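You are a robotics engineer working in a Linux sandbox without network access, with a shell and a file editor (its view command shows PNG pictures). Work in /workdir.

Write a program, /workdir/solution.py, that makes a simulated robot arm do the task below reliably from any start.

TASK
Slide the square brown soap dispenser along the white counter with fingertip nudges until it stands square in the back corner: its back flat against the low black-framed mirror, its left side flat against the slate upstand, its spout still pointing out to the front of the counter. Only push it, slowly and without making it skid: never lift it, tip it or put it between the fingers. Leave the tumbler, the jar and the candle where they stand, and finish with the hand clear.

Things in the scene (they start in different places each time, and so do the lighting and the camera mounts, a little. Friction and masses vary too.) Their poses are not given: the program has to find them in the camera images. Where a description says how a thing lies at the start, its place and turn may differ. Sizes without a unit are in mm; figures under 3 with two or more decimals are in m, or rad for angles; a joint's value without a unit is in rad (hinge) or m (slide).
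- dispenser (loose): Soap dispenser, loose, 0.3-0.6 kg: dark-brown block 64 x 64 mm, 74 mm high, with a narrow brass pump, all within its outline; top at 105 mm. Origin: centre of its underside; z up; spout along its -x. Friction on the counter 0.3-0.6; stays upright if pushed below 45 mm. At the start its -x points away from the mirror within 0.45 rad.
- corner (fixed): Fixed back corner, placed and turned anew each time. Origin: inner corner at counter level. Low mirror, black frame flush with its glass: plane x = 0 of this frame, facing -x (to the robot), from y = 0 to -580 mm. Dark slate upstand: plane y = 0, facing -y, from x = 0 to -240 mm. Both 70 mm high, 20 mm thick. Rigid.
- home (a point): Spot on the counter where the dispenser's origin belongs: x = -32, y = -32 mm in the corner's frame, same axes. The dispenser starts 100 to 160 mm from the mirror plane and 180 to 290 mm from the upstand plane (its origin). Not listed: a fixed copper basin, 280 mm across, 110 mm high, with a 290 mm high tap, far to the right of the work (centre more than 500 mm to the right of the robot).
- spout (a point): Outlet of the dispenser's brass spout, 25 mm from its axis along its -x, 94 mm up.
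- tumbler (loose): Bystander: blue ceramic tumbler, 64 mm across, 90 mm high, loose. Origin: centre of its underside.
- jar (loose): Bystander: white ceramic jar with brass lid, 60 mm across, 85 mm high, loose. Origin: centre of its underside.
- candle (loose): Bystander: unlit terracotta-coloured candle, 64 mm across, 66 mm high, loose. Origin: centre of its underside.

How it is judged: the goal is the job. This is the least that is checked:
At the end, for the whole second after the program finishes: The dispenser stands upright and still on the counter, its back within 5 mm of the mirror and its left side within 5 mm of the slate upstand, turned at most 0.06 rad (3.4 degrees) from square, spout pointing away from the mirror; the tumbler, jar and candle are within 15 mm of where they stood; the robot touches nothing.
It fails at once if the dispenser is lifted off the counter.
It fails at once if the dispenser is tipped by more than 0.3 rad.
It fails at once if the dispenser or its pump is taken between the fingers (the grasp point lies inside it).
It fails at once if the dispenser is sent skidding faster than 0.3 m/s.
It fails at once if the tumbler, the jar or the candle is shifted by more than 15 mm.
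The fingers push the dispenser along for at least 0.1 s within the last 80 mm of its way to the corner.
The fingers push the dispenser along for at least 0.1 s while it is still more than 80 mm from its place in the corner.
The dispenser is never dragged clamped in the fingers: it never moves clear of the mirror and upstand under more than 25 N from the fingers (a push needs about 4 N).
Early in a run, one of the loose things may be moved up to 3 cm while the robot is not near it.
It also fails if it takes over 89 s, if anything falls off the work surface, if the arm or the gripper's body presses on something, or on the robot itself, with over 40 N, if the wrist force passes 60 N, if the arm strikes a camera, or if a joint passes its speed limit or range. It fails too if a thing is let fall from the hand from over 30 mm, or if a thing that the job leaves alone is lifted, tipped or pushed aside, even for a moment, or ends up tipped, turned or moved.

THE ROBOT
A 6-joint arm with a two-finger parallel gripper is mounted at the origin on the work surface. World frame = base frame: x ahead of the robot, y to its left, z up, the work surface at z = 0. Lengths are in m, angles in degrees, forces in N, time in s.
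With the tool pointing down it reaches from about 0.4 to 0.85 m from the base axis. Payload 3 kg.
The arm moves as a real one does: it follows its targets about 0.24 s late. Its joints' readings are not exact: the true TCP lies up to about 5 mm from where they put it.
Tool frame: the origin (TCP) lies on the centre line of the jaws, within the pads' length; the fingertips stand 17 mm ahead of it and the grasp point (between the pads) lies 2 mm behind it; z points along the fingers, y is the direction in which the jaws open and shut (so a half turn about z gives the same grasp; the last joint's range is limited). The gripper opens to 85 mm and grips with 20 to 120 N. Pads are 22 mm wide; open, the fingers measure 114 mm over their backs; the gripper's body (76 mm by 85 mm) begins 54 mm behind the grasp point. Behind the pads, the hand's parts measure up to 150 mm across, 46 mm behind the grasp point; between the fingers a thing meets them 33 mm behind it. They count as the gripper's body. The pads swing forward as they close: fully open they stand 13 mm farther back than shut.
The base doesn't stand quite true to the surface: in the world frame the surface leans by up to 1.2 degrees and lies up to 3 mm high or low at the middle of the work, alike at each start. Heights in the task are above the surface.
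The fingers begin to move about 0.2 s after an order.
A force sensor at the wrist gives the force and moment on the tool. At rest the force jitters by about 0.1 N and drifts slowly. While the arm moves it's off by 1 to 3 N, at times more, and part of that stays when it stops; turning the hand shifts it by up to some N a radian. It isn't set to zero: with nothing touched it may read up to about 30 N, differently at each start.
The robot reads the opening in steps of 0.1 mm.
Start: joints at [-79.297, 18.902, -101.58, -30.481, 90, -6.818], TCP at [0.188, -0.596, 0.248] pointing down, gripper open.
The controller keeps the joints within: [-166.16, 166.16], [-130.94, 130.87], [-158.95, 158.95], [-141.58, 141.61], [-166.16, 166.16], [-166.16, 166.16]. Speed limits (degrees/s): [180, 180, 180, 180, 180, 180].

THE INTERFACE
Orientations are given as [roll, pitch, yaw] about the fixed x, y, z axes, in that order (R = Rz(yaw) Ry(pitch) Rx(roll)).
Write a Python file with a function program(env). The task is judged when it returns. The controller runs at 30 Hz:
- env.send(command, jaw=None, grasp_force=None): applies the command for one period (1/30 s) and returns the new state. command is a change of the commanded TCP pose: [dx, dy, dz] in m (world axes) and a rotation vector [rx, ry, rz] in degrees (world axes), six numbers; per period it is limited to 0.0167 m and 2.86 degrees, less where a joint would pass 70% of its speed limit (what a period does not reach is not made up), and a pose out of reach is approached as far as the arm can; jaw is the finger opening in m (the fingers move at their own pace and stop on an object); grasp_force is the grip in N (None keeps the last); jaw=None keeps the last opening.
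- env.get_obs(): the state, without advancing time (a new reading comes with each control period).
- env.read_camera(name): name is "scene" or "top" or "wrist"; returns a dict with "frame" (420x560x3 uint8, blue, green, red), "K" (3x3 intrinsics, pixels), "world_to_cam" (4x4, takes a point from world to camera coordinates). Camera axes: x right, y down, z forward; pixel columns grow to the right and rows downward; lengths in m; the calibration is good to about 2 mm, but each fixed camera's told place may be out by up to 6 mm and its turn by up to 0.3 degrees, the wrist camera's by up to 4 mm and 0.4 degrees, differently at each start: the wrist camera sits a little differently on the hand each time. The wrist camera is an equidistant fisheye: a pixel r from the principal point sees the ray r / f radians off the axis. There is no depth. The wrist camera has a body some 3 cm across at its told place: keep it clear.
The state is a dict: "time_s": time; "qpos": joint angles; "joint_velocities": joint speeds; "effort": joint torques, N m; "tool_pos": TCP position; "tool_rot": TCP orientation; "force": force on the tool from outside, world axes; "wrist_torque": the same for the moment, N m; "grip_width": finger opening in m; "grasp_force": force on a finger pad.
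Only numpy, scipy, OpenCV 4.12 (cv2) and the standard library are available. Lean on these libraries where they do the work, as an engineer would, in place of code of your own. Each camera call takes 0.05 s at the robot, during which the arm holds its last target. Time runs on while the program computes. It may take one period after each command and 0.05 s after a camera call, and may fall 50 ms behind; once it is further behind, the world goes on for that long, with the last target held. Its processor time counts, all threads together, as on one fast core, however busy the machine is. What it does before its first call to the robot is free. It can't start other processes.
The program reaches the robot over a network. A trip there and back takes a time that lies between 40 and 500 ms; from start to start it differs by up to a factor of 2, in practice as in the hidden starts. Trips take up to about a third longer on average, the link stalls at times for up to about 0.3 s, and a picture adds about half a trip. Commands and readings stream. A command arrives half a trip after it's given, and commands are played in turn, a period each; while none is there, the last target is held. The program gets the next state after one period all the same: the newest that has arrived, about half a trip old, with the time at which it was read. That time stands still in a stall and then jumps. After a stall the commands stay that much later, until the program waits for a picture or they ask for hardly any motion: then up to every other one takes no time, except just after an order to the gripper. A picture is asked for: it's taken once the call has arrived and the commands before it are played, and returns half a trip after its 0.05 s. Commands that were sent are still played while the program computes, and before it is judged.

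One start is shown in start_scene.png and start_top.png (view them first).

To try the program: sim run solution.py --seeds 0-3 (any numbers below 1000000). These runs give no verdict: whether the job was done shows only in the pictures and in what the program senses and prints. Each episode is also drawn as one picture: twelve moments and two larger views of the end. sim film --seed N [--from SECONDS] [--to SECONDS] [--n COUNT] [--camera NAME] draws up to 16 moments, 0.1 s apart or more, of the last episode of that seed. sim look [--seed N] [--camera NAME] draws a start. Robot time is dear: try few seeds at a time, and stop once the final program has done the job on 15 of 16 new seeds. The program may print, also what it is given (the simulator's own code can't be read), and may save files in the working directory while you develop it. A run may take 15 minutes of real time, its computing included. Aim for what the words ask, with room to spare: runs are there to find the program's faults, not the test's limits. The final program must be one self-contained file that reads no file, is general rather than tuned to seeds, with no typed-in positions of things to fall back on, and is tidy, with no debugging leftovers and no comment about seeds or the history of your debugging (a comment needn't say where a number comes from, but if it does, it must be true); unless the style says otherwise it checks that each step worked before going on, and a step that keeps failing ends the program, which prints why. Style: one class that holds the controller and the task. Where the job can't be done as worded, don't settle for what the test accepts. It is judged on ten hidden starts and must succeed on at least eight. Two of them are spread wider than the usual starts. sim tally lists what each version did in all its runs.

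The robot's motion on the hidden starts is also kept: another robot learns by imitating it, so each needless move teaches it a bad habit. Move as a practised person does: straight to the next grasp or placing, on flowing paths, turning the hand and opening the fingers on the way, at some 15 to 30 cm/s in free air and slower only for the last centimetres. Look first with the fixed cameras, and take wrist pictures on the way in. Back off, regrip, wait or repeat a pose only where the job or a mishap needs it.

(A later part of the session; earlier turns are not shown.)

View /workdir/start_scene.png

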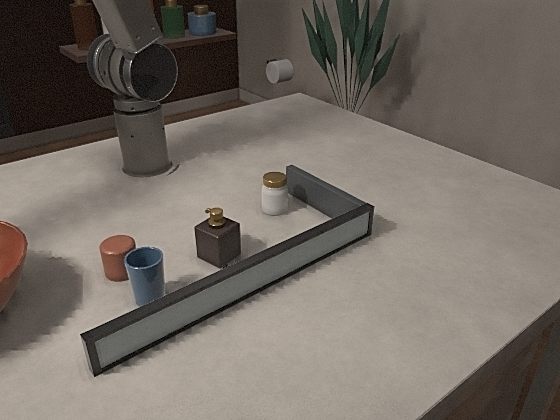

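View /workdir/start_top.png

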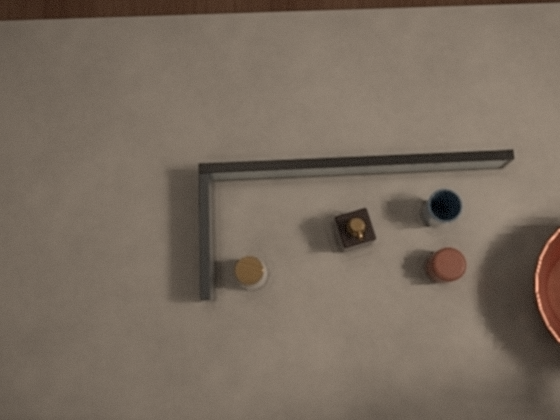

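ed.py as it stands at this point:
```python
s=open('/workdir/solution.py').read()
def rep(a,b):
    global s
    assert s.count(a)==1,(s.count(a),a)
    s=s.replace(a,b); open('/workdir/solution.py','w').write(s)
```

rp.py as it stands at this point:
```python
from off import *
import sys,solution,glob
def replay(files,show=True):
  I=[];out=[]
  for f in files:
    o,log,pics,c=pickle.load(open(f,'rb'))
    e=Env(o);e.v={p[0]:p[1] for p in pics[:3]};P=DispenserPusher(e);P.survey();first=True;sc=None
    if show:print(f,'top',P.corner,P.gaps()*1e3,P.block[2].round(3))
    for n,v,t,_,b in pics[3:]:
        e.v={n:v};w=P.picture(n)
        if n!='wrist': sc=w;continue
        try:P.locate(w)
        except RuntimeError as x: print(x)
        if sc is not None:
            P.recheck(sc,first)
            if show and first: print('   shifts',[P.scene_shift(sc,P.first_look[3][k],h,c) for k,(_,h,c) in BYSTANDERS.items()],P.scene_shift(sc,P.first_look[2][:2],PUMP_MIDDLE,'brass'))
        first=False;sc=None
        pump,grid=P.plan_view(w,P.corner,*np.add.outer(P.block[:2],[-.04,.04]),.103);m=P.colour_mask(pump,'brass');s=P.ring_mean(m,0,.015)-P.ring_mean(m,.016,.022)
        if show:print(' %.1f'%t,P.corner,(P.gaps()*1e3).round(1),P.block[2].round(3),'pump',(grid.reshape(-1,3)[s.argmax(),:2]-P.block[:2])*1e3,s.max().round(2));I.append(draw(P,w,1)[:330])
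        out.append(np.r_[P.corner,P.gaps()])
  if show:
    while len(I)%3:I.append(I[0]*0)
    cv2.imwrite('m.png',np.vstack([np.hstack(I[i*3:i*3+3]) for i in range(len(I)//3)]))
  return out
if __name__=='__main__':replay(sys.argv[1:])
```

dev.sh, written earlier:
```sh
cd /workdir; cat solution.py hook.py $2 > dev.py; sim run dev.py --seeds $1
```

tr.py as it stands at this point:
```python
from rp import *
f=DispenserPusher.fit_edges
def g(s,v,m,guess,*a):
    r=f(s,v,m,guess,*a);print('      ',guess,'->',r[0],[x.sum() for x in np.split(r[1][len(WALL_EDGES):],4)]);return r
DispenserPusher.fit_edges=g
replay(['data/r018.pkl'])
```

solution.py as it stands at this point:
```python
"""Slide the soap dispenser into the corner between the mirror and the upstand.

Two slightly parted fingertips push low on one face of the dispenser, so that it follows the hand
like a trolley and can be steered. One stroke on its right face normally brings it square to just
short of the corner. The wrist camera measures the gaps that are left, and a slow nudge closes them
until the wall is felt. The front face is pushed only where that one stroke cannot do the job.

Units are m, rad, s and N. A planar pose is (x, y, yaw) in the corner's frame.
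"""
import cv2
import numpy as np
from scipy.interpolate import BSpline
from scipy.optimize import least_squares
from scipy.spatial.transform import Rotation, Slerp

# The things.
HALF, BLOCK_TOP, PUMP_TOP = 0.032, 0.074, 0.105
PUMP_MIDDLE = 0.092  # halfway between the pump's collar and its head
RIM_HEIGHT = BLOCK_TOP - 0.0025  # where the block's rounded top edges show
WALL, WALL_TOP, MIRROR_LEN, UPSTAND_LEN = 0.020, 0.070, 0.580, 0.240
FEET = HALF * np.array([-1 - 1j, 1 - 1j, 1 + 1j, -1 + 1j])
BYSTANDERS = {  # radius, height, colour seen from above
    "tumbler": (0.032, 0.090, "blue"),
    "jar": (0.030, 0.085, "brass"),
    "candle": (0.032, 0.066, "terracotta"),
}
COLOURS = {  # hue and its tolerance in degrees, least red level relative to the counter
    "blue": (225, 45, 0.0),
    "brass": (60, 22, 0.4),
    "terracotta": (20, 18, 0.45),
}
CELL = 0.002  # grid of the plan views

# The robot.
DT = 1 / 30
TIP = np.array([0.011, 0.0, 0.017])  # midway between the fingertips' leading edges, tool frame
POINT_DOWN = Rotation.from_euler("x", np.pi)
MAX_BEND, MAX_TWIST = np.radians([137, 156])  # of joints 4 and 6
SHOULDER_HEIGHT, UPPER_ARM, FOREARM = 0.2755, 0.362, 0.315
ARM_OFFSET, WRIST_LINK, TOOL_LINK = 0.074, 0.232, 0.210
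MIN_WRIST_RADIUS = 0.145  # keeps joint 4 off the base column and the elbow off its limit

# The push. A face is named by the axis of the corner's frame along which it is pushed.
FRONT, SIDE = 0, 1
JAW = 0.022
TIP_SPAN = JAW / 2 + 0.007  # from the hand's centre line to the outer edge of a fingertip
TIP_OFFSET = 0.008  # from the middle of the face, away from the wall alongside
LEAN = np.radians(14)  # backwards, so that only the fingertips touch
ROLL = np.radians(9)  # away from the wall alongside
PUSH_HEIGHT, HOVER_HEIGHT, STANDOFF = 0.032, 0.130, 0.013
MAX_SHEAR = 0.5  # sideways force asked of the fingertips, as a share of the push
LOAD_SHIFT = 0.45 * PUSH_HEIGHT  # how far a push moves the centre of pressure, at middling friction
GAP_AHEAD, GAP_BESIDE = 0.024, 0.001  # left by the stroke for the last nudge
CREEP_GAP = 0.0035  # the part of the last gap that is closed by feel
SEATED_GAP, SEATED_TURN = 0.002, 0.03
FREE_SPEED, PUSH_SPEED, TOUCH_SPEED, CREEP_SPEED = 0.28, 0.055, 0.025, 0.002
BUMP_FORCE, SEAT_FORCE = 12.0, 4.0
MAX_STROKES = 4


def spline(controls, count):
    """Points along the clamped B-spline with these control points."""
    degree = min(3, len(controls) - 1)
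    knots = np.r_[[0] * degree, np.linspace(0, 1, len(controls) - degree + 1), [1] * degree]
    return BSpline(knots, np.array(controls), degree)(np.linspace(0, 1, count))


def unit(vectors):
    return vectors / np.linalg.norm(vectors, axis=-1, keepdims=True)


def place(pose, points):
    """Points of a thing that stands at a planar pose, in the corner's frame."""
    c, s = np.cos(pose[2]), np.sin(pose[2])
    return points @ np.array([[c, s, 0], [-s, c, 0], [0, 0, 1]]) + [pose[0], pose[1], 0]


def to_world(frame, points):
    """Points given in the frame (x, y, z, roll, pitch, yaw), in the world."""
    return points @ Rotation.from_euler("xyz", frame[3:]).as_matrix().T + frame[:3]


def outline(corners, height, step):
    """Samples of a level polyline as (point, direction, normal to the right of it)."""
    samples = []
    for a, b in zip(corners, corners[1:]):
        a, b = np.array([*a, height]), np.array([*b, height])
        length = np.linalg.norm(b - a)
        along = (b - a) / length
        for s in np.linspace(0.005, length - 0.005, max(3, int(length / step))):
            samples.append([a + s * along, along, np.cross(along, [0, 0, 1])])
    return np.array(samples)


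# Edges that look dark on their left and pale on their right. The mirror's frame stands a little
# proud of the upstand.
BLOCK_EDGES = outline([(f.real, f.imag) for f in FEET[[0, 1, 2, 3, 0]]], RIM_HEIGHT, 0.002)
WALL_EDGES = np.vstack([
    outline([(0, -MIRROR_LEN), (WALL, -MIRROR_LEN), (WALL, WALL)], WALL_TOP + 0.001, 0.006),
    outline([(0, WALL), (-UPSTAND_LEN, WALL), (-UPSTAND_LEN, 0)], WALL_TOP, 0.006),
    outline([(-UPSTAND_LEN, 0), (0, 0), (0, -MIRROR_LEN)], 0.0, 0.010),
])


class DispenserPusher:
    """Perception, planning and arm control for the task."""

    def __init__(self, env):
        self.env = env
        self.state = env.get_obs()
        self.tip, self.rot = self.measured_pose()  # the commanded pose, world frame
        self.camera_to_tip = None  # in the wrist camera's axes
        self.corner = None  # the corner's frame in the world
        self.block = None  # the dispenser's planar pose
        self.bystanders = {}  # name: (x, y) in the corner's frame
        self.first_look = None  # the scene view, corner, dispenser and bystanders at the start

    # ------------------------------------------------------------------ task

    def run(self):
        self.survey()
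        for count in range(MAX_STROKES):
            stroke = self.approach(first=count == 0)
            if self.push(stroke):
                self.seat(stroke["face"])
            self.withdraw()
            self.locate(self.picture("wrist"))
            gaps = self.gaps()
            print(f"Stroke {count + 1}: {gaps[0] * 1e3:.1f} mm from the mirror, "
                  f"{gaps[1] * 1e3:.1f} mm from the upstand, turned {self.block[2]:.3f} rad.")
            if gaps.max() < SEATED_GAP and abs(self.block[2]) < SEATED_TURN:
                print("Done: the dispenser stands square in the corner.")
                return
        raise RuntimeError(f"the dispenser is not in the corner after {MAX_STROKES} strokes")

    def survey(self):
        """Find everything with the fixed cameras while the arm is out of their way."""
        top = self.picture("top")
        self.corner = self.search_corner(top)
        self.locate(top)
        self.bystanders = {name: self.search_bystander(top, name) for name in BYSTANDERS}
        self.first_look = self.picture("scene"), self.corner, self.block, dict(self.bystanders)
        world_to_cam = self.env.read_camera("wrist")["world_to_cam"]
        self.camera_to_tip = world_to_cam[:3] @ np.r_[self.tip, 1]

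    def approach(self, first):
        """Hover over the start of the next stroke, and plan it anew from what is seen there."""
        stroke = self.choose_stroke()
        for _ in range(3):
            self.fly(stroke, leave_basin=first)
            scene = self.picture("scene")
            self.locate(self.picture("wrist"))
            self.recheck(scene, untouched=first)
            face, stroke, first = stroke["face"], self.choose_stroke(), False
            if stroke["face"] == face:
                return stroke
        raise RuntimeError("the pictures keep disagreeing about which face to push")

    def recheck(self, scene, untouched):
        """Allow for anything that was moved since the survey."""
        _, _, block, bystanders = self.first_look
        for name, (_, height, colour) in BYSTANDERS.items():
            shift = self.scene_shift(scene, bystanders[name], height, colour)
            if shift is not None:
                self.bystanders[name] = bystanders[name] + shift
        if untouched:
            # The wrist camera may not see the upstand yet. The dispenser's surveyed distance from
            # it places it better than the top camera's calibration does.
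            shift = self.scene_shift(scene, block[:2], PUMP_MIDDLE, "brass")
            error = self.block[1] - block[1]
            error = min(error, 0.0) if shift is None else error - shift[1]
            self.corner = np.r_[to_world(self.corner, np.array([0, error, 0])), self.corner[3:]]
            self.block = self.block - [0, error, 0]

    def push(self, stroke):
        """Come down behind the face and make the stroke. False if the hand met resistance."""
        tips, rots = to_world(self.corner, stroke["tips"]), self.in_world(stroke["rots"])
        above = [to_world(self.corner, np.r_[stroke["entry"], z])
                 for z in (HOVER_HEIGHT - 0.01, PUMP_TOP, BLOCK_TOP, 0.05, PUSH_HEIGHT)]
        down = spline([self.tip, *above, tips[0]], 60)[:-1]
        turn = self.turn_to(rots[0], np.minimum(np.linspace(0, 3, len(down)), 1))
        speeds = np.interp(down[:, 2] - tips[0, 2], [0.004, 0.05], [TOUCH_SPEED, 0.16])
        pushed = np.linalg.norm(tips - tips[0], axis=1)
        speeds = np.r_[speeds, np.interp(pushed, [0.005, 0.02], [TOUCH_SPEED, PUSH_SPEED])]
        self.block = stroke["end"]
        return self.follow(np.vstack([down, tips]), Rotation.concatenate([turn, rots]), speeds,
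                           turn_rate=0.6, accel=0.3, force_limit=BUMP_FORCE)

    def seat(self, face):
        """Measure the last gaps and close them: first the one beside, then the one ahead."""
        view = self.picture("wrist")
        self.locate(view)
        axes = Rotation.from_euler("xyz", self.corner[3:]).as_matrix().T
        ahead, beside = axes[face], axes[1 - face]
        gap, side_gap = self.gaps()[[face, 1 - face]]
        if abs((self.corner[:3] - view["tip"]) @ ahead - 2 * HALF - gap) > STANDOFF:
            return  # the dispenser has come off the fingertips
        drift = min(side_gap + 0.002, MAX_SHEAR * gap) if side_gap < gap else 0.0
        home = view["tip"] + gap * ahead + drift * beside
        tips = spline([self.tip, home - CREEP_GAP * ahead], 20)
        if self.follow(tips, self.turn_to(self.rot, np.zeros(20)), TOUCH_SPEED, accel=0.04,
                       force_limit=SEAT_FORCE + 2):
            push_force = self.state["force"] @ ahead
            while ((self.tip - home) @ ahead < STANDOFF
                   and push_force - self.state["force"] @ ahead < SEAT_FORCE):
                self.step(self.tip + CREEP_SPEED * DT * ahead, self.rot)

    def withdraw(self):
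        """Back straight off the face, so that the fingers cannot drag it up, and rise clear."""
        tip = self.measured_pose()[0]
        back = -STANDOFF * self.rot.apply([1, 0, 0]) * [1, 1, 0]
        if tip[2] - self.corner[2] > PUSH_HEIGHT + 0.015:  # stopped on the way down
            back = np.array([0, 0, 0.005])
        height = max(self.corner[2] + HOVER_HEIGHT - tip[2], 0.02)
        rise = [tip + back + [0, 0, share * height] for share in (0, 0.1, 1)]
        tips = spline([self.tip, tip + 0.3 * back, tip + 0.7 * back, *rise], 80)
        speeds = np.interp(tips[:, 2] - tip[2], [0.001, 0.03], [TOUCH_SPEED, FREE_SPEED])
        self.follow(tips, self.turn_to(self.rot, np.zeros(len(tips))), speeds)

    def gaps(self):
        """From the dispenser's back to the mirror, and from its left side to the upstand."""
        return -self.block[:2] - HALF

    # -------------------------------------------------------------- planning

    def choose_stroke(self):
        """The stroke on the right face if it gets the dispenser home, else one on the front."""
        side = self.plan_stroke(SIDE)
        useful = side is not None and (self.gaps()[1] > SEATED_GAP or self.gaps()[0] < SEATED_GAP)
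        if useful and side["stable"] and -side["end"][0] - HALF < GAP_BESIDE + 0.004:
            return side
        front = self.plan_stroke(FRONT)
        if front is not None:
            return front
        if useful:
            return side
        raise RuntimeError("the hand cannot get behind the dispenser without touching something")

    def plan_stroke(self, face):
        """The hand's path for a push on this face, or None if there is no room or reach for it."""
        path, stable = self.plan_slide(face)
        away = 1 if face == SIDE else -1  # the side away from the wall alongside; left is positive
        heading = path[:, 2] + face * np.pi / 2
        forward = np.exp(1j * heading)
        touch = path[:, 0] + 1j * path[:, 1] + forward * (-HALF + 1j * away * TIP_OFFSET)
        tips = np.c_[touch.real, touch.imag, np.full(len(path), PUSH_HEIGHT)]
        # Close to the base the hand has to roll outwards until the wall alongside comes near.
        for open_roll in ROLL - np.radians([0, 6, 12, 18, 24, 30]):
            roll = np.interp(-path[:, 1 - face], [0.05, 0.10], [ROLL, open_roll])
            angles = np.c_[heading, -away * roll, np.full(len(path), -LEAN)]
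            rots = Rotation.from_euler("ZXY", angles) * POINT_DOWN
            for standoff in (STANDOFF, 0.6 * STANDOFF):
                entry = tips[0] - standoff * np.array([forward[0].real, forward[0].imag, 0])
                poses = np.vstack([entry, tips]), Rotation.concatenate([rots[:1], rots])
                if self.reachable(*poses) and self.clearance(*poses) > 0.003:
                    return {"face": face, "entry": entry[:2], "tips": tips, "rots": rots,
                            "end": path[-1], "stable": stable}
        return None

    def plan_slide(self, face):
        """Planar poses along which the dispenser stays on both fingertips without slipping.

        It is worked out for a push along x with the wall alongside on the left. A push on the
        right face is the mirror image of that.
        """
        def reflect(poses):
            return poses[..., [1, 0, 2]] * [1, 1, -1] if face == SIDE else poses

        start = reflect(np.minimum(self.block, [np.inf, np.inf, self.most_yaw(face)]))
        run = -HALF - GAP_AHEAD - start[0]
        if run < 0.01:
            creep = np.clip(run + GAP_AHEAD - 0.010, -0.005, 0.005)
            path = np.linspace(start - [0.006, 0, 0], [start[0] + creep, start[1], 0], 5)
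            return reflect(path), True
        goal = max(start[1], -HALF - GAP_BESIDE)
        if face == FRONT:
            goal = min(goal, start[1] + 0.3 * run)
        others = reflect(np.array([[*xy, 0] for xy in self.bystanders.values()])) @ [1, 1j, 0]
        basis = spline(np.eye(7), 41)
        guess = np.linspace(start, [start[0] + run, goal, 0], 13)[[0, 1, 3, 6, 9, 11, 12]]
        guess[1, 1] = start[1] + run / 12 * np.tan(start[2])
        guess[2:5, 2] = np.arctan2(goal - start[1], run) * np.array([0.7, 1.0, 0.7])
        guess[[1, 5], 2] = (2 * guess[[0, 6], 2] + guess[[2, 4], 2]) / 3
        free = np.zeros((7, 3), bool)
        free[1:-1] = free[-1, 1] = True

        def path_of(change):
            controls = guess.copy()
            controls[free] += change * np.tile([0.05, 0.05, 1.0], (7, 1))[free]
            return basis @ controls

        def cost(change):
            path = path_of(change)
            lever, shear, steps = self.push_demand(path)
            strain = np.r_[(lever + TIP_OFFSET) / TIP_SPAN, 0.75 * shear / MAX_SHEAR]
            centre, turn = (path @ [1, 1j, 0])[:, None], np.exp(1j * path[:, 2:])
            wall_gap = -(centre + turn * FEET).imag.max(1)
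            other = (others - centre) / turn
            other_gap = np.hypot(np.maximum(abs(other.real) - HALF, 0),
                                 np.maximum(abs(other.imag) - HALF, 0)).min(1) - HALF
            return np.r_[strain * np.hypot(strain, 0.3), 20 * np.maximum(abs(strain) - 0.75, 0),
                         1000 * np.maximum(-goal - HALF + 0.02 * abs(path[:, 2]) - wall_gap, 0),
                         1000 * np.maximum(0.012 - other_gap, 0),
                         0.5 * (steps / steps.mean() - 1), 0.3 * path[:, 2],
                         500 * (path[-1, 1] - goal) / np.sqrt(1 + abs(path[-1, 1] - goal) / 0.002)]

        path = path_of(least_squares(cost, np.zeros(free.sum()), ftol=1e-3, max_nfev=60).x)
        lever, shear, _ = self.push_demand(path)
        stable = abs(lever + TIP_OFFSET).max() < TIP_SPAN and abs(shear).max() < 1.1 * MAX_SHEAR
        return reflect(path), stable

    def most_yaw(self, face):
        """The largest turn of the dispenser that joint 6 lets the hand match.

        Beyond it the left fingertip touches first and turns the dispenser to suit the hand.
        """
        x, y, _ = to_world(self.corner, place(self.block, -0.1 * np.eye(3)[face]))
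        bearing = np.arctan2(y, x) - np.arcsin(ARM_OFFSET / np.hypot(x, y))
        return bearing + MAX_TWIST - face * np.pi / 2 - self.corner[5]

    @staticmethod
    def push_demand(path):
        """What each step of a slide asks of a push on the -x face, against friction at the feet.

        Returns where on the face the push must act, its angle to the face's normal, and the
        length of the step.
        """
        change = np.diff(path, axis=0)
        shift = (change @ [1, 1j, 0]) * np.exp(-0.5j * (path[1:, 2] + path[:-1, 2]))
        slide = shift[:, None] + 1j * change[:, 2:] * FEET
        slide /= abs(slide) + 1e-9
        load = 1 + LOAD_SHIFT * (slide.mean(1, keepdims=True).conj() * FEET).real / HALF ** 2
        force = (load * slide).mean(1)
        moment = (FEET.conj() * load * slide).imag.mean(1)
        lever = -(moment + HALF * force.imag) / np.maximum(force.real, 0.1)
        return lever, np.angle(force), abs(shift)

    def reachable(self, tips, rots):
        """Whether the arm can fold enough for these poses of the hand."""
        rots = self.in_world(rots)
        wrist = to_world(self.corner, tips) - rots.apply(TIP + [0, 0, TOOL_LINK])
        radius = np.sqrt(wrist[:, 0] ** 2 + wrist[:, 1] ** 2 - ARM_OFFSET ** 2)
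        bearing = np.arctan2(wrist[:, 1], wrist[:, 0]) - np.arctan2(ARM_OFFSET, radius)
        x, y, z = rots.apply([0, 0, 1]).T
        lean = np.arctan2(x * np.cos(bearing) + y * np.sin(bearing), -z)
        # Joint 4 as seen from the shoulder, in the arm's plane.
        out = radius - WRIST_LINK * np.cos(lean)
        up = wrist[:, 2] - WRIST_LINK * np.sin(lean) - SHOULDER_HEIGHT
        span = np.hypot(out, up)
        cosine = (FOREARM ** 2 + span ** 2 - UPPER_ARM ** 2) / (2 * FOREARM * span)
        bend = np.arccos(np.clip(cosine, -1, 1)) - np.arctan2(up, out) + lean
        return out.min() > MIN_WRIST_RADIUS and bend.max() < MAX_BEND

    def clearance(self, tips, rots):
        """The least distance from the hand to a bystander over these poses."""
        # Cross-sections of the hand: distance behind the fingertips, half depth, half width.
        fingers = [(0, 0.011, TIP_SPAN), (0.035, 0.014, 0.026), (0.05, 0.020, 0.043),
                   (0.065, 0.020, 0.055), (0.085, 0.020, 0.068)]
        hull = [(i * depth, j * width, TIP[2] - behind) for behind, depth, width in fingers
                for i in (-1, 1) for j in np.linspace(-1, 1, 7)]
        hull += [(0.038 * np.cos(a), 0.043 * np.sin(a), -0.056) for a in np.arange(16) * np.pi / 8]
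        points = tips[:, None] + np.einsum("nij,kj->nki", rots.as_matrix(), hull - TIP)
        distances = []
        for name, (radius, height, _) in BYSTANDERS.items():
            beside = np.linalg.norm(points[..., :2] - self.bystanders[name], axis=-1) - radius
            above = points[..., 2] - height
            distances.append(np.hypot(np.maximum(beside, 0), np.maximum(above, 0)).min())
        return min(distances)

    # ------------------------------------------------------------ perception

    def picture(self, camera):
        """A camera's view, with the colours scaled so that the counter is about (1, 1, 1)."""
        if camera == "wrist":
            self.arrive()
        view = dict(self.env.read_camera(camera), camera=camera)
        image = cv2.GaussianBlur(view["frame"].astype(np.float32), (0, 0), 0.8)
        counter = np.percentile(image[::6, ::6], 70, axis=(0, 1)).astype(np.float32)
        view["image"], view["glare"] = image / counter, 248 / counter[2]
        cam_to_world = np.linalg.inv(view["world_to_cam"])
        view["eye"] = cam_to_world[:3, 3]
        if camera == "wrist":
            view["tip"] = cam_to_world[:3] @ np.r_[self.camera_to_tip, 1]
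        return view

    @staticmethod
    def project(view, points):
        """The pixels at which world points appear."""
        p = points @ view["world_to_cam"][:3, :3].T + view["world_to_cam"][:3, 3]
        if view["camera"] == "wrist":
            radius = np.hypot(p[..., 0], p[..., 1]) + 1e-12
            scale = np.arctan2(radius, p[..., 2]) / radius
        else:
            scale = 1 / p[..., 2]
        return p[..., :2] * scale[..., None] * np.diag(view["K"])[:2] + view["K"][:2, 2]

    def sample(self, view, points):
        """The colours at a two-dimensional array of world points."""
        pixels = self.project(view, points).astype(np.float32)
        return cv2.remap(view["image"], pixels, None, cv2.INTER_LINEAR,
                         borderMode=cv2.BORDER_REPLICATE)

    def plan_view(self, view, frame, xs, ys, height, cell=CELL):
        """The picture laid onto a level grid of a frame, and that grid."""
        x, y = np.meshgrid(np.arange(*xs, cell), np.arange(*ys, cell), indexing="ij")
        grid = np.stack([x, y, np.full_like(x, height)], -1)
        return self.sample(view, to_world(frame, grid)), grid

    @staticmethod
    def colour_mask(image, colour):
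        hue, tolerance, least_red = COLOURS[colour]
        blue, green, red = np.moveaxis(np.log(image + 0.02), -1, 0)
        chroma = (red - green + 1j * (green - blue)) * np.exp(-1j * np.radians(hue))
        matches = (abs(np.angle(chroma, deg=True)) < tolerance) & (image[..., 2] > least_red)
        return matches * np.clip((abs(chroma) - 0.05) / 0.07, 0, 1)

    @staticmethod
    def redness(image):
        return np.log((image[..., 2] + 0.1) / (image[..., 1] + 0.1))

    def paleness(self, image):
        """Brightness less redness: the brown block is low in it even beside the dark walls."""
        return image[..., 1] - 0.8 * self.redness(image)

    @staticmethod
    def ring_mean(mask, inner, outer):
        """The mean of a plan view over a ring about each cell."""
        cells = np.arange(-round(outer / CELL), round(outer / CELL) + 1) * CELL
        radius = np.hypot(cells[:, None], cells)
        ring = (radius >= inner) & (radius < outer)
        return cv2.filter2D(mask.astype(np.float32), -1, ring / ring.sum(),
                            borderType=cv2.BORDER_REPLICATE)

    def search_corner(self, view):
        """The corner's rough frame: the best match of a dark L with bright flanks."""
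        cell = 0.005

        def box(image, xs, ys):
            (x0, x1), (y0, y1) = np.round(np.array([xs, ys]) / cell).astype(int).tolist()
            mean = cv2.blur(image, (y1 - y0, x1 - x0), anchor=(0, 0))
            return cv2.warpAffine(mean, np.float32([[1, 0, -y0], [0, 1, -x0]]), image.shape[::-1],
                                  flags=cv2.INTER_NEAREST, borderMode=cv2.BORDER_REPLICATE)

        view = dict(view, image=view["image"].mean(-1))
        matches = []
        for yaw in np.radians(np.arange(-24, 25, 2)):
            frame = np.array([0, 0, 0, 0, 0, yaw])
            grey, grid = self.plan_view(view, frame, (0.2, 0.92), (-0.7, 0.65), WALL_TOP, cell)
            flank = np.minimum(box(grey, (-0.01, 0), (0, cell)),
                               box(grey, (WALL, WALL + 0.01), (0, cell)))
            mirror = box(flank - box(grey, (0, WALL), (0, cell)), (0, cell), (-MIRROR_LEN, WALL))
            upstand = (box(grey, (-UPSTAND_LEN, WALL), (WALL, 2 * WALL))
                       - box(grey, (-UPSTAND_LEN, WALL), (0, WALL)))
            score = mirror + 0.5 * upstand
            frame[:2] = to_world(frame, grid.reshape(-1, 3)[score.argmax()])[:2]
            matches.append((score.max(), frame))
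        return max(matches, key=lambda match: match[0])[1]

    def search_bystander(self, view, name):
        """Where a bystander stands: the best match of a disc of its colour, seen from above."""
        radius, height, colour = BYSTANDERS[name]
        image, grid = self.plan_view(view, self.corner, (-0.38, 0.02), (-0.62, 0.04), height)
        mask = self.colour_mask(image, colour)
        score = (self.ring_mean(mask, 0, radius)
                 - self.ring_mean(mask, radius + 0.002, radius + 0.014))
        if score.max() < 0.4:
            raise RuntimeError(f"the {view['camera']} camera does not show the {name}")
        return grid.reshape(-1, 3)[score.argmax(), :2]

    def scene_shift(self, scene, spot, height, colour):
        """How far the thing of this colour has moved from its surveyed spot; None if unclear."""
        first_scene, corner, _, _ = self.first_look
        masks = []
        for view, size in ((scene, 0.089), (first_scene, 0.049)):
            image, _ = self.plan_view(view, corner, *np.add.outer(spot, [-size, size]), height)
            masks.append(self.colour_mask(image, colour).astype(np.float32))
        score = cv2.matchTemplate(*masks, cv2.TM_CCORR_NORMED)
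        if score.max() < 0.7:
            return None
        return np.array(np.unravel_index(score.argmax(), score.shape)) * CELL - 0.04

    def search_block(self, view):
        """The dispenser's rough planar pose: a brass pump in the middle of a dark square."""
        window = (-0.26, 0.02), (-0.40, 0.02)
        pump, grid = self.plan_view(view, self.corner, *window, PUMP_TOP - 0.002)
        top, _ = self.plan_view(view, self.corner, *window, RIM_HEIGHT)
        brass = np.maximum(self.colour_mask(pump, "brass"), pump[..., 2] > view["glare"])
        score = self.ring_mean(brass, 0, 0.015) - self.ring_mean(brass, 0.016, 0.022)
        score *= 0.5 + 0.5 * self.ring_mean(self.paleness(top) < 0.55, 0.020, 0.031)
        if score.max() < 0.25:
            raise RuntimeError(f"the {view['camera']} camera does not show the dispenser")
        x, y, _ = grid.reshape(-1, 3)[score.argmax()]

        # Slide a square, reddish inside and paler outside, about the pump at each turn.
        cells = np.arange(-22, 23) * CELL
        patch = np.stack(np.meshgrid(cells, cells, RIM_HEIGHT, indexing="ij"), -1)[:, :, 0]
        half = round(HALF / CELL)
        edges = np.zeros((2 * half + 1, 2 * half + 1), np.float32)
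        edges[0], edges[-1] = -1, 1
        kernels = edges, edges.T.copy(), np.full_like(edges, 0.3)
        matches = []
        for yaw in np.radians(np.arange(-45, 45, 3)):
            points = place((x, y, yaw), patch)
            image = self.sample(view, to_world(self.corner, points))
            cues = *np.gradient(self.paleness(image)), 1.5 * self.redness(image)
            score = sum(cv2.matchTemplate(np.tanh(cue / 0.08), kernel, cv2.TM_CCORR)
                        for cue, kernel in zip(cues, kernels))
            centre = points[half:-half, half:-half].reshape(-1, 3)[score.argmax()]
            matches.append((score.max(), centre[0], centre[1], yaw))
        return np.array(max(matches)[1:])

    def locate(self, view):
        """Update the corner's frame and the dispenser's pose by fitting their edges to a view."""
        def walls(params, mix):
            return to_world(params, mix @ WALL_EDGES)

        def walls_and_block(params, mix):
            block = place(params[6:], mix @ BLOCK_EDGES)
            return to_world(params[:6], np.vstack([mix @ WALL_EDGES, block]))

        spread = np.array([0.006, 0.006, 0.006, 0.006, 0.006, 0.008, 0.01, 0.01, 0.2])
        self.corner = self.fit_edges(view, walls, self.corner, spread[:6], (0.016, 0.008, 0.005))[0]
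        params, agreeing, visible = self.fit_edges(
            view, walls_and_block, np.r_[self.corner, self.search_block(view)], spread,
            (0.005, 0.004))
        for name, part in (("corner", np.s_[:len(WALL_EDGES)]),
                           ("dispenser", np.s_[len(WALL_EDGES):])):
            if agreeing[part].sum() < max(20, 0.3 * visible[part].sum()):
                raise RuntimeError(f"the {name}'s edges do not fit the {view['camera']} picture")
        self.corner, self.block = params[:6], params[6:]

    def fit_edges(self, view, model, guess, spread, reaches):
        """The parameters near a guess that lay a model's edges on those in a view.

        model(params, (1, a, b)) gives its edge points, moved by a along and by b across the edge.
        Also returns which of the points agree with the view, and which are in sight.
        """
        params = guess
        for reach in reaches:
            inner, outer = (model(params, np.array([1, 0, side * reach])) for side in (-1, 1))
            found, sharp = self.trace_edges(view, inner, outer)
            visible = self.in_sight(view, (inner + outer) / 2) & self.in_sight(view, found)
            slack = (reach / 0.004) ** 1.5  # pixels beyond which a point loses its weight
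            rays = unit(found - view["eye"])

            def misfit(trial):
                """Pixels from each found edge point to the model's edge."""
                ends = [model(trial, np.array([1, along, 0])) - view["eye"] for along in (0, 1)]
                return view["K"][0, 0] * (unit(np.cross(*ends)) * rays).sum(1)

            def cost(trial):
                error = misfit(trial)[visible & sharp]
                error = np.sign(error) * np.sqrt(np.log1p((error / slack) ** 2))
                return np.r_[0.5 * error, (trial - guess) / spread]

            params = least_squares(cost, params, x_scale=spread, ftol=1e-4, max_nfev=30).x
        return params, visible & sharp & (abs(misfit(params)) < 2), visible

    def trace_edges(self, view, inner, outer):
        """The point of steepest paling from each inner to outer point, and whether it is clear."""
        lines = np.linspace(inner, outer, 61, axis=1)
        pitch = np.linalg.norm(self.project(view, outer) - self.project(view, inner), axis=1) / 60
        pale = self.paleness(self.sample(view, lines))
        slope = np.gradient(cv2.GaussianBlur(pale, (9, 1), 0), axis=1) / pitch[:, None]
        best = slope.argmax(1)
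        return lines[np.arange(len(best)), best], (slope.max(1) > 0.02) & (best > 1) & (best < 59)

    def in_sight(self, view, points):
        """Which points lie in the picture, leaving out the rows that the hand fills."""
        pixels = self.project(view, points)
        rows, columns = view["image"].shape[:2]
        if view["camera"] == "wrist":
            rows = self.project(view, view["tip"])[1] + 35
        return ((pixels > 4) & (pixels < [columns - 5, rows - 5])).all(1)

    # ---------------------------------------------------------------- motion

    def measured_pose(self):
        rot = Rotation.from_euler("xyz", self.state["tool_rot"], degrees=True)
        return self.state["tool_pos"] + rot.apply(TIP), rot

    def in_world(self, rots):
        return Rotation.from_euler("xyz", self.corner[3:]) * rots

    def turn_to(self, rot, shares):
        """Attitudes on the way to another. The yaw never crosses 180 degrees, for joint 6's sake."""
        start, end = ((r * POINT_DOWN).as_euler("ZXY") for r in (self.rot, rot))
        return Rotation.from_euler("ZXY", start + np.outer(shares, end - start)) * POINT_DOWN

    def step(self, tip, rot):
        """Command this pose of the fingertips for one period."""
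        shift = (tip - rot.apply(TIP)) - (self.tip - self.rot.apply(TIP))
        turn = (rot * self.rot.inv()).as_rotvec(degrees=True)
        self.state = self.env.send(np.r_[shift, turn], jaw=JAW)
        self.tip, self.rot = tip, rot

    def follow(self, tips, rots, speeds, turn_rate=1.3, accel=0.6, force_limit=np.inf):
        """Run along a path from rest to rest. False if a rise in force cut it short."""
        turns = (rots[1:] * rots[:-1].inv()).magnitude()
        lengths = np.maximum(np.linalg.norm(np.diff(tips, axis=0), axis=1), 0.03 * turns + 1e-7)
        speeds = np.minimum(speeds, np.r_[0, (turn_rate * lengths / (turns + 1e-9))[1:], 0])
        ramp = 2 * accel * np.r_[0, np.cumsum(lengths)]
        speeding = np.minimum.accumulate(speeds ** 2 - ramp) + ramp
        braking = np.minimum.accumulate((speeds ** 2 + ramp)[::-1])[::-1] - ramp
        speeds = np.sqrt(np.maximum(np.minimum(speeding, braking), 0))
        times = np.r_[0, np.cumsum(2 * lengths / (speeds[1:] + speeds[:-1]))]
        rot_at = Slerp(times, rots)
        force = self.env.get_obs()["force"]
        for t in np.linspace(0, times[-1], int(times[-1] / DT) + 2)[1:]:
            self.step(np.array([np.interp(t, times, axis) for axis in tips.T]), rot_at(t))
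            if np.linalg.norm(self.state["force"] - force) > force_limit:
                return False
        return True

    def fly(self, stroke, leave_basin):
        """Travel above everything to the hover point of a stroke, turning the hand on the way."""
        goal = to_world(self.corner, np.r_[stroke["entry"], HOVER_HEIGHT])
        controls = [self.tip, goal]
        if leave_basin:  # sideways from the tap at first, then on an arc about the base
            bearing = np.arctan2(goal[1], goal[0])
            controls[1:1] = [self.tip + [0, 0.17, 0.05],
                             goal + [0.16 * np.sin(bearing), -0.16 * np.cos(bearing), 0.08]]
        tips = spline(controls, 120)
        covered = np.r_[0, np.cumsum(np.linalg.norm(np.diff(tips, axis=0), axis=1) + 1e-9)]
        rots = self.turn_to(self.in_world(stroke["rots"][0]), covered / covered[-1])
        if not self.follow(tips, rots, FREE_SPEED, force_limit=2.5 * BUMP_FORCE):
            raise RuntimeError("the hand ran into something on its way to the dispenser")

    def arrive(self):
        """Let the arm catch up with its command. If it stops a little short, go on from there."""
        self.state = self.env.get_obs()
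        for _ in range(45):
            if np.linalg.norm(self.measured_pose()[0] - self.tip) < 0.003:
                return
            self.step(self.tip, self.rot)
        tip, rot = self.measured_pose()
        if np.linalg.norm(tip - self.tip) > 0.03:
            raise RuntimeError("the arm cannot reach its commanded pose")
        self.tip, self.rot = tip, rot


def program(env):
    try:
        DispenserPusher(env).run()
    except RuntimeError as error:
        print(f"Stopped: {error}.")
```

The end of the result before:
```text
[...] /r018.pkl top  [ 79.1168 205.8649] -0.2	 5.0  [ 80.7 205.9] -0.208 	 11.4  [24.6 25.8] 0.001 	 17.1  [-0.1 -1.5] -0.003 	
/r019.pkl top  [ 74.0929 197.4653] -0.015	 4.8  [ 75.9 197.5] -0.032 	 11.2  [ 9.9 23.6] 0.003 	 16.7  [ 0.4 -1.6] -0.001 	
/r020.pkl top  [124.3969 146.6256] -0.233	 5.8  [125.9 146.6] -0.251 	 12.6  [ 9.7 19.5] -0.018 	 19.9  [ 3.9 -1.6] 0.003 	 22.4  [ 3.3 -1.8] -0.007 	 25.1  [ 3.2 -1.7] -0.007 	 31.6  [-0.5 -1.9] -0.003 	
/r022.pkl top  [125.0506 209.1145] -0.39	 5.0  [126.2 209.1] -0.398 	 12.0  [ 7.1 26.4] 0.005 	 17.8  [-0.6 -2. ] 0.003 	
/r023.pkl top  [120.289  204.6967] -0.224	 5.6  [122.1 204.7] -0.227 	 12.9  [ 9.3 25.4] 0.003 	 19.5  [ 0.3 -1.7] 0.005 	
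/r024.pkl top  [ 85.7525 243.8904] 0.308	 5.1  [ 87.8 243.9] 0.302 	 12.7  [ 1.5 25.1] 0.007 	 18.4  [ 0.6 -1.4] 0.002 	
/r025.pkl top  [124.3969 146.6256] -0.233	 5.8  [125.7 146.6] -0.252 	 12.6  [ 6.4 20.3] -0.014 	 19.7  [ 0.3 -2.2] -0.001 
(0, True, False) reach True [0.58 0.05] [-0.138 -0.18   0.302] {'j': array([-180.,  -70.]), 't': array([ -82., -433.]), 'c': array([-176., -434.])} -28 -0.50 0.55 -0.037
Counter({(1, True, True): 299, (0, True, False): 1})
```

```bash
cd /workdir; cat >> tr.py <<'E'
o,log,pics,c=pickle.load(open('data/r018.pkl','rb'))
e=Env(o);e.v={p[0]:p[1] for p in pics[:3]};P=DispenserPusher(e);P.survey()
P.corner=np.array([ 0.5599,0.2881,-0.0023,-0.0067,0.0081,-0.0197]);e.v={'wrist':pics[5][1]};v=P.picture('wrist');P.block=P.search_block(v)
pump,grid=P.plan_view(v,P.corner,(-.26,.02),(-.4,.02),.103);top,_=P.plan_view(v,P.corner,(-.26,.02),(-.4,.02),RIM_HEIGHT)
b=np.maximum(P.colour_mask(pump,'brass'),pump[...,2]>v['glare'])
s=(P.ring_mean(b,0,.015)-P.ring_mean(b,.016,.022))*(.5+.5*P.ring_mean(P.paleness(top)<.55,.02,.031));print(s.max(),grid.reshape(-1,3)[s.argmax()],P.block)
cv2.imwrite('m.png',draw(P,v,2))
E
python3 tr.py | sed -n '8,10p;$p'
```

View /workdir/m.png

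```text
       [ 0.5595  0.2888 -0.0045 -0.0072  0.0098 -0.0187] -> [ 0.5614  0.289  -0.0037 -0.0082  0.0114 -0.0213] [np.int64(0), np.int64(0), np.int64(0), np.int64(0)]
       [ 0.5614  0.289  -0.0037 -0.0082  0.0114 -0.0213 -0.054  -0.056   0.    ] -> [ 0.5636  0.2896 -0.006  -0.0105  0.015  -0.0229 -0.0566 -0.0578  0.0006] [np.int64(22), np.int64(15), np.int64(30), np.int64(16)]
 11.4 [ 0.5636  0.2896 -0.006  -0.0105  0.015  -0.0229] [24.6 25.8] 0.001 pump [-2. -2.] 0.52
0.43911168 [-0.042 -0.056  0.103] [-0.054 -0.056  0.   ]
```

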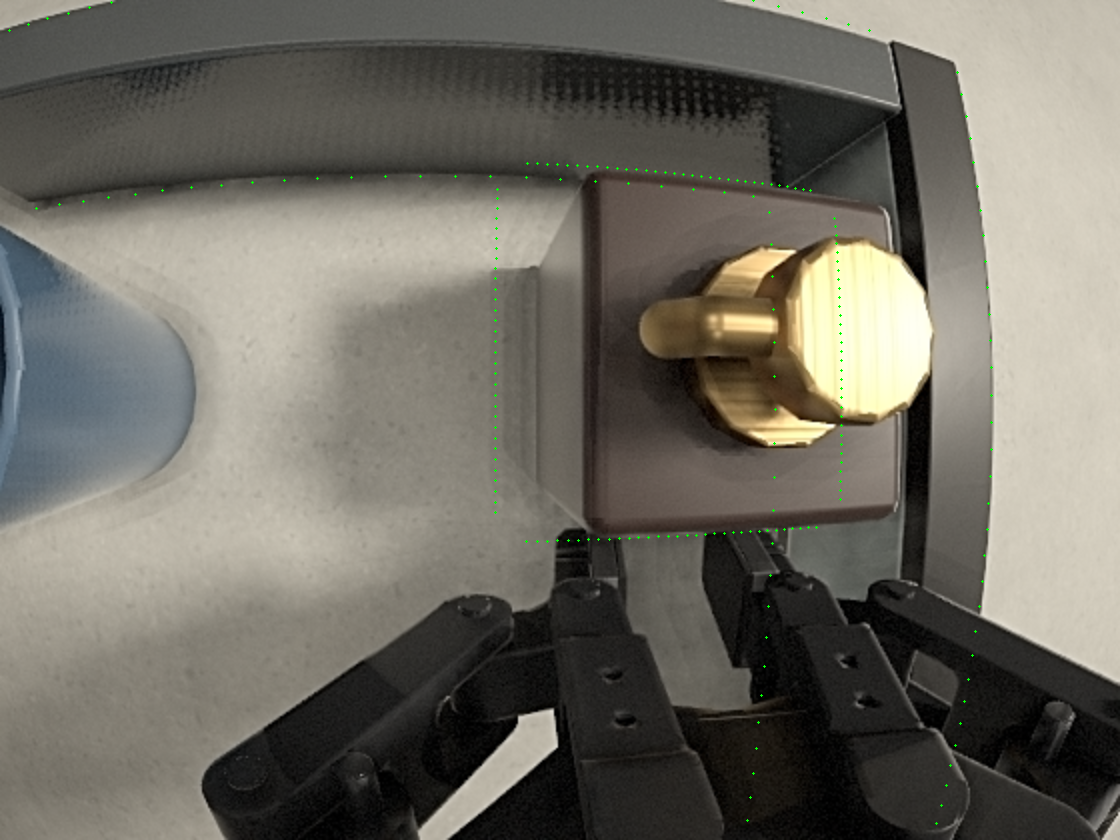

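```bash
cd /workdir; python3 - <<'E'
import ed
from ed import rep
rep('''np.maximum(self.colour_mask(pump, "brass"), pump[..., 2] > view["glare"])''','self.pump_mask(view, pump)')
rep('''    @staticmethod
    def redness''','''    def pump_mask(self, view, image):
        """Brass, including where it glares white."""
        return np.maximum(self.colour_mask(image, "brass"), image[..., 2] > view["glare"])

    @staticmethod
    def redness''')
rep('''            cues = *np.gradient(self.paleness(image)), 1.5 * self.redness(image)
''','''            on_pump = binary_dilation(self.pump_mask(view, image) > 0.5)
            cues = (*np.where(on_pump, 0, np.gradient(self.paleness(image))),
                    np.where(on_pump, 1, 1.5 * self.redness(image)))
''')
rep("from scipy.optimize","from scipy.ndimage import binary_dilation\nfrom scipy.optimize")
rep('''        pale = self.paleness(self.sample(view, lines))
        slope = np.gradient(cv2.GaussianBlur(pale, (9, 1), 0), axis=1) / pitch[:, None]
        best = slope.argmax(1)
        return lines[np.arange(len(best)), best], (slope.max(1) > 0.02) & (best > 1) & (best < 59)
''','''        image = cv2.GaussianBlur(self.sample(view, lines), (9, 1), 0)
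        slope = np.gradient(self.paleness(image), axis=1) / pitch[:, None]
        best = slope.argmax(1)
        clear = (slope.max(1) > 0.02) & (self.pump_mask(view, image).mean(1) < 0.15)
        return lines[np.arange(len(best)), best], clear & (best > 1) & (best < 59)
''')
E
export OMP_NUM_THREADS=1 OPENBLAS_NUM_THREADS=1; python3 rp.py data/r00[89].pkl data/r01[0189].pkl data/r02[02345].pkl | grep -v shifts | sed 's/\[ 0.[5-7][^]]*\]//;s/pump.*//' | paste -s | sed 's/data/\n/g'; echo; sh dev.sh 20-27 | grep -v -e drawn -e Done
```

```text

/r008.pkl top  [ 94.3604 154.0866] -0.457	 5.0  [ 95.3 154.1] -0.457 	 10.9  [ 9.2 25.1] 0.003 	 16.1  [ 0.1 -1.8] 0.004 	
/r009.pkl top  [ 82.876  244.5184] 0.005	 5.0  [ 84.2 244.5] 0.008 	 12.3  [11.3 30. ] 0.0 	 17.3  [-0.7 -1.9] 0.006 	
/r010.pkl top  [110.7731 184.9564] -0.319	 5.6  [111.4 185. ] -0.324 	 12.6  [ 8.3 21. ] 0.006 	 18.4  [-1.  -2.3] 0.0 	
/r011.pkl top  [ 93.6654 254.6362] 0.031	 4.8  [ 94.7 254.6] 0.027 	 12.5  [ 9.2 13.5] 0.012 	 15.0  [ 8.5 12. ] 0.009 	 17.6  [ 8.6 12.3] 0.005 	 20.3  [ 8.7 12.4] 0.005 	 27.2  [ 0.2 12.8] -0.004 	 29.6  [ 0.5 12.9] -0.002 	 32.5  [ 0.6 13.5] 0.004 	 37.6  [-1.1 -1.9] 0.007 	
/r018.pkl top  [ 79.0456 205.934 ] -0.201	 5.0  [ 80.7 205.9] -0.209 	 11.4  [10.2 25.8] -0.001 	 17.1  [-0.2 -1.5] -0.003 	
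/r019.pkl top  [ 74.1693 197.4617] -0.013	 4.8  [ 76.  197.5] -0.032 	 11.2  [10.4 23.5] 0.003 	 16.7  [ 0.5 -1.7] -0.001 	
/r020.pkl top  [124.6127 146.5698] -0.234	 5.8  [125.8 146.6] -0.252 	 12.6  [ 8.9 20.1] -0.022 	 19.9  [ 3.3 -1.8] 0.001 	 22.4  [ 3.  -1.9] -0.006 	 25.1  [ 3.1 -1.7] -0.006 	 31.6  [-0.5 -1.9] -0.002 	
/r022.pkl top  [125.0811 209.0886] -0.393	 5.0  [126.2 209.1] -0.398 	 12.0  [ 7.3 26.5] 0.005 	 17.8  [-0.5 -2. ] 0.004 	
/r023.pkl top  [120.2126 204.6698] -0.224	 5.6  [122.1 204.7] -0.227 	 12.9  [ 9.3 25.4] 0.003 	 19.5  [ 0.3 -1.7] 0.005 	
/r024.pkl top  [ 85.8039 243.9081] 0.305	 5.1  [ 87.8 243.9] 0.302 	 12.7  [ 1.2 25.1] 0.006 	 18.4  [ 0.6 -1.4] 0.002 	
/r025.pkl top  [124.6127 146.5698] -0.234	 5.8  [125.7 146.6] -0.252 	 12.6  [ 1.5 20.5] -0.014 	 19.7  [ 0.2 -2.2] 0.0 

seed 20: ran (18.68 s, 0.36 s of it while the program computed)
  peaks (forces smoothed over 0.04 s; joint_speed as a share of its limit): {'wrist_N': 9.71, 'joint_speed': 0.24}
  printed:
    0.4 top [ 0.6138  0.2728 -0.0023 -0.0055  0.0107  0.044 ] gaps [ 85.1 207.8] -0.213 tip [0. 0. 0.]
       plan 1 True [-0.033 -0.056 -0.   ] [[-82, -460], [-192, -70], [-192, -438]]
    4.9 wrist [ 0.6136  0.2728 -0.0052 -0.007   0.0101  0.0472] gaps [ 86.2 206.5] -0.219 tip [-135.1 -282.5  133.3]
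       plan 1 True [-0.033 -0.056 -0.   ] [[-82, -460], [-192, -70], [-190, -438]]
    11.6 wrist [ 0.6163  0.275  -0.0048 -0.0112  0.013   0.0383] gaps [ 5.3 26.1] 0.003 tip [-43.4 -90.1  31.5]
       stop t 15.1: cmd-home [2.  0.4] meas-home [ 2.2 -1. ]
    17.3 wrist [ 0.6162  0.2722 -0.0045 -0.0106  0.0154  0.0353] gaps [ 0.  -1.1] 0.008 tip [-36.3 -76.  128. ]
    Stroke 1: 0.0 mm from the mirror, -1.1 mm from the upstand, turned 0.008 rad.
    /workdir/data/r027.pkl
    qmin [ -79.   -8. -144. -107.   90.  -99.]
seed 21: ran (20.52 s, 0.6 s of it while the program computed)
  peaks (forces smoothed over 0.04 s; joint_speed as a share of its limit): {'wrist_N': 12.53, 'joint_speed': 0.24}
  printed:
    0.5 top [ 0.694   0.2063 -0.0023 -0.0047  0.0063 -0.0606] gaps [ 69.9 183.2] 0.163 tip [0. 0. 0.]
       plan 1 True [-0.033 -0.056 -0.   ] [[-190, -440], [-96, -454], [-166, -68]]
    5.9 wrist [ 0.6887  0.2008 -0.0053 -0.0087  0.0058 -0.0571] gaps [ 70.9 185. ] 0.147 tip [ -98.1 -255.7  133. ]
       plan 1 True [-0.033 -0.056 -0.   ] [[-190, -440], [-96, -454], [-166, -68]]
    12.8 wrist [ 0.6898  0.2    -0.0053 -0.0093  0.0057 -0.0539] gaps [ 2.8 24.3] -0.007 tip [-42.7 -89.2  31.9]
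       stop t 16.4: cmd-home [2.  0.6] meas-home [ 2.2 -1.2]
    19.1 wrist [ 0.6889  0.1967 -0.0028 -0.0109  0.0062 -0.0642] gaps [-0.9 -1.8] 0.002 tip [-36.4 -77.  126.7]
    Stroke 1: -0.9 mm from the mirror, -1.8 mm from the upstand, turned 0.002 rad.
    /workdir/data/r029.pkl
    qmin [ -79.   -2. -133. -102.   90. -117.]
seed 22: ran (19.32 s, 0.38 s of it while the program computed)
  peaks (forces smoothed over 0.04 s; joint_speed as a share of its limit): {'wrist_N': 9.69, 'joint_speed': 0.22}
  printed:
    0.3 top [ 0.6735  0.2239 -0.0043 -0.0043  0.0067  0.0682] gaps [124.  196.4] -0.409 tip [0. 0. 0.]
       plan 1 True [-0.033 -0.056 -0.   ] [[-192, -454], [-92, -456], [-188, -64]]
    4.7 wrist [ 0.6737  0.2239 -0.0078 -0.0072  0.006   0.0755] gaps [124.6 196.7] -0.413 tip [-183.5 -266.2  133.6]
       plan 1 True [-0.033 -0.056 -0.   ] [[-192, -454], [-92, -456], [-188, -64]]
    11.7 wrist [ 0.6761  0.2232 -0.0081 -0.0086  0.0073  0.0729] gaps [ 4.6 25.2] -0.003 tip [-43.3 -88.1  32.7]
       stop t 15.7: cmd-home [2.  1.4] meas-home [ 2.  -0.1]
    17.9 wrist [ 0.6751  0.221  -0.0056 -0.0142  0.0079  0.0681] gaps [-1.  -1.8] 0.002 tip [-35.  -75.4 126.4]
    Stroke 1: -1.0 mm from the mirror, -1.8 mm from the upstand, turned 0.002 rad.
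    /workdir/data/r028.pkl
    qmin [ -79.   -5. -141. -106.   90.  -95.]
seed 23: ran (17.42 s, 0.44 s of it while the program computed)
  peaks (forces smoothed over 0.04 s; joint_speed as a share of its limit): {'wrist_N': 37.44, 'joint_speed': 0.26}
  printed:
    0.4 top [ 0.6421  0.167  -0.0094  0.0023 -0.0024 -0.0551] gaps [ 49.2 225.9] -0.142 tip [0. 0. 0.]
       plan 1 True [-0.033 -0.056 -0.   ] [[-168, -78], [-166, -462], [-54, -462]]
    4.9 wrist [ 0.6439  0.1674 -0.0009 -0.003   0.0034 -0.0459] gaps [ 55.8 224.8] -0.151 tip [-100.8 -302.   120. ]
       plan 1 True [-0.033 -0.056 -0.   ] [[-168, -78], [-166, -462], [-54, -462]]
    11.8 wrist [ 0.6452  0.1637  0.0076 -0.0038  0.0055 -0.0426] gaps [ 5.2 18.9] -0.015 tip [-42.7 -83.5  24. ]
       BUMP 12.9667
       stop t 13.0: cmd-home [ 1.8 -4. ] meas-home [ -1.4 -12.8]
    STOP the corner's edges do not fit the wrist picture
    /workdir/data/r026.pkl
    qmin [ -79.   -0. -136.  -90.   90. -109.]
seed 24: ran (12.38 s, 0.23 s of it while the program computed)
  peaks (forces smoothed over 0.04 s; joint_speed as a share of its limit): {'wrist_N': 2.18, 'joint_speed': 0.3}
  printed:
    0.4 top [ 0.5603  0.1717 -0.0053 -0.0026  0.0108  0.0387] gaps [ 82.1 167.2] -0.077 tip [0. 0. 0.]
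       plan 1 True [-0.033 -0.056 -0.   ] [[-186, -446], [-98, -450], [-168, -74]]
    4.8 wrist [ 0.5615  0.1715 -0.0054 -0.0051  0.0102  0.0429] gaps [ 83.5 172.7] -0.091 tip [-127.9 -243.5  130.3]
       plan 1 True [-0.033 -0.056 -0.   ] [[-186, -446], [-98, -450], [-168, -74]]
    STOP the wrist camera does not show the dispenser
    /workdir/data/r030.pkl
    qmin [ -79.   -8. -151. -122.   90. -118.]
seed 25: stopped at 15.35 s: the force at the wrist passed 60 N (15.35 s, 0.31 s of it while the program computed)
  peaks (forces smoothed over 0.04 s; joint_speed as a share of its limit): {'wrist_N': 60.36, 'joint_speed': 0.34}
  printed:
    0.4 top [ 0.5559  0.1832 -0.0007 -0.0018  0.0102  0.0082] gaps [ 85.4 264.6] 0.368 tip [0. 0. 0.]
       plan 1 True [-0.033 -0.056 -0.   ] [[-52, -466], [-158, -486], [-158, -84]]
    5.2 wrist [ 0.569   0.1841 -0.003  -0.002   0.0097  0.0166] gaps [100.2 269.4] 0.361 tip [-124.7 -341.8  132.9]
       plan 1 True [-0.033 -0.056 -0.   ] [[-52, -466], [-158, -486], [-158, -84]]
    14.5 wrist [ 0.5728  0.1738 -0.0029 -0.0015  0.0122  0.0182] gaps [ 2.2 27.1] -0.014 tip [-44.1 -88.9  32. ]
       BUMP 15.1583
       stop t 15.2: cmd-home [ -0.7 -18.5] meas-home [ -1.9 -27. ]
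    /workdir/data/r031.pkl
    qmin [ -79.   -3. -154. -123.   90. -150.]
seed 26: ran (19.77 s, 0.45 s of it while the program computed)
  peaks (forces smoothed over 0.04 s; joint_speed as a share of its limit): {'wrist_N': 8.87, 'joint_speed': 0.3}
  printed:
    0.4 top [ 0.6056  0.1871 -0.0058  0.0037  0.0095  0.0814] gaps [ 93.7 239. ] -0.145 tip [0. 0. 0.]
       plan 1 True [-0.033 -0.056 -0.   ] [[-194, -432], [-164, -58], [-88, -434]]
    4.8 wrist [ 0.609   0.1873 -0.0048 -0.0009  0.0088  0.0882] gaps [ 94.3 244.6] -0.154 tip [-145.9 -314.3  128.3]
       plan 1 True [-0.033 -0.056 -0.   ] [[-194, -432], [-164, -58], [-88, -434]]
    11.9 wrist [ 0.6129  0.1798 -0.005  -0.0054  0.0146  0.0719] gaps [ 2.6 26.3] 0.002 tip [-43.3 -87.4  31.7]
       stop t 16.1: cmd-home [2.  1.7] meas-home [2.2 0.1]
    18.4 wrist [ 0.6115  0.1775 -0.0024 -0.0051  0.0108  0.0712] gaps [ 0.7 -1.6] 0.003 tip [-36.2 -72.1 127. ]
    Stroke 1: 0.7 mm from the mirror, -1.6 mm from the upstand, turned 0.003 rad.
    /workdir/data/r033.pkl
    qmin [ -79.   -2. -137.  -98.   90. -120.]
seed 27: ran (18.42 s, 0.42 s of it while the program computed)
  peaks (forces smoothed over 0.04 s; joint_speed as a share of its limit): {'wrist_N': 8.94, 'joint_speed': 0.25}
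  printed:
    0.4 top [ 0.6721  0.1279  0.0021 -0.0013  0.0068 -0.0001] gaps [109.3 154.3] -0.295 tip [0. 0. 0.]
       plan 1 True [-0.033 -0.056 -0.   ] [[-170, -48], [-184, -432], [-80, -454]]
    5.2 wrist [ 0.6715  0.1306 -0.0051 -0.0029  0.0053  0.0021] gaps [110.7 157.5] -0.298 tip [-161.8 -229.9  137.7]
       plan 1 True [-0.033 -0.056 -0.   ] [[-170, -48], [-184, -432], [-80, -454]]
    11.6 wrist [ 0.6736  0.1293 -0.0068 -0.0052  0.0079  0.0013] gaps [ 7.6 25.5] -0.008 tip [-43.3 -90.5  33.9]
       stop t 14.6: cmd-home [ 2.  -0.9] meas-home [ 2.1 -2.5]
    17.0 wrist [ 0.6726  0.1253 -0.0051 -0.0044  0.0097 -0.0095] gaps [-0.3 -1.3] -0.004 tip [-32.  -76.9 128. ]
    Stroke 1: -0.3 mm from the mirror, -1.3 mm from the upstand, turned -0.004 rad.
    /workdir/data/r032.pkl
    qmin [ -79.   -3. -139. -110.   90. -101.]
8 run
```

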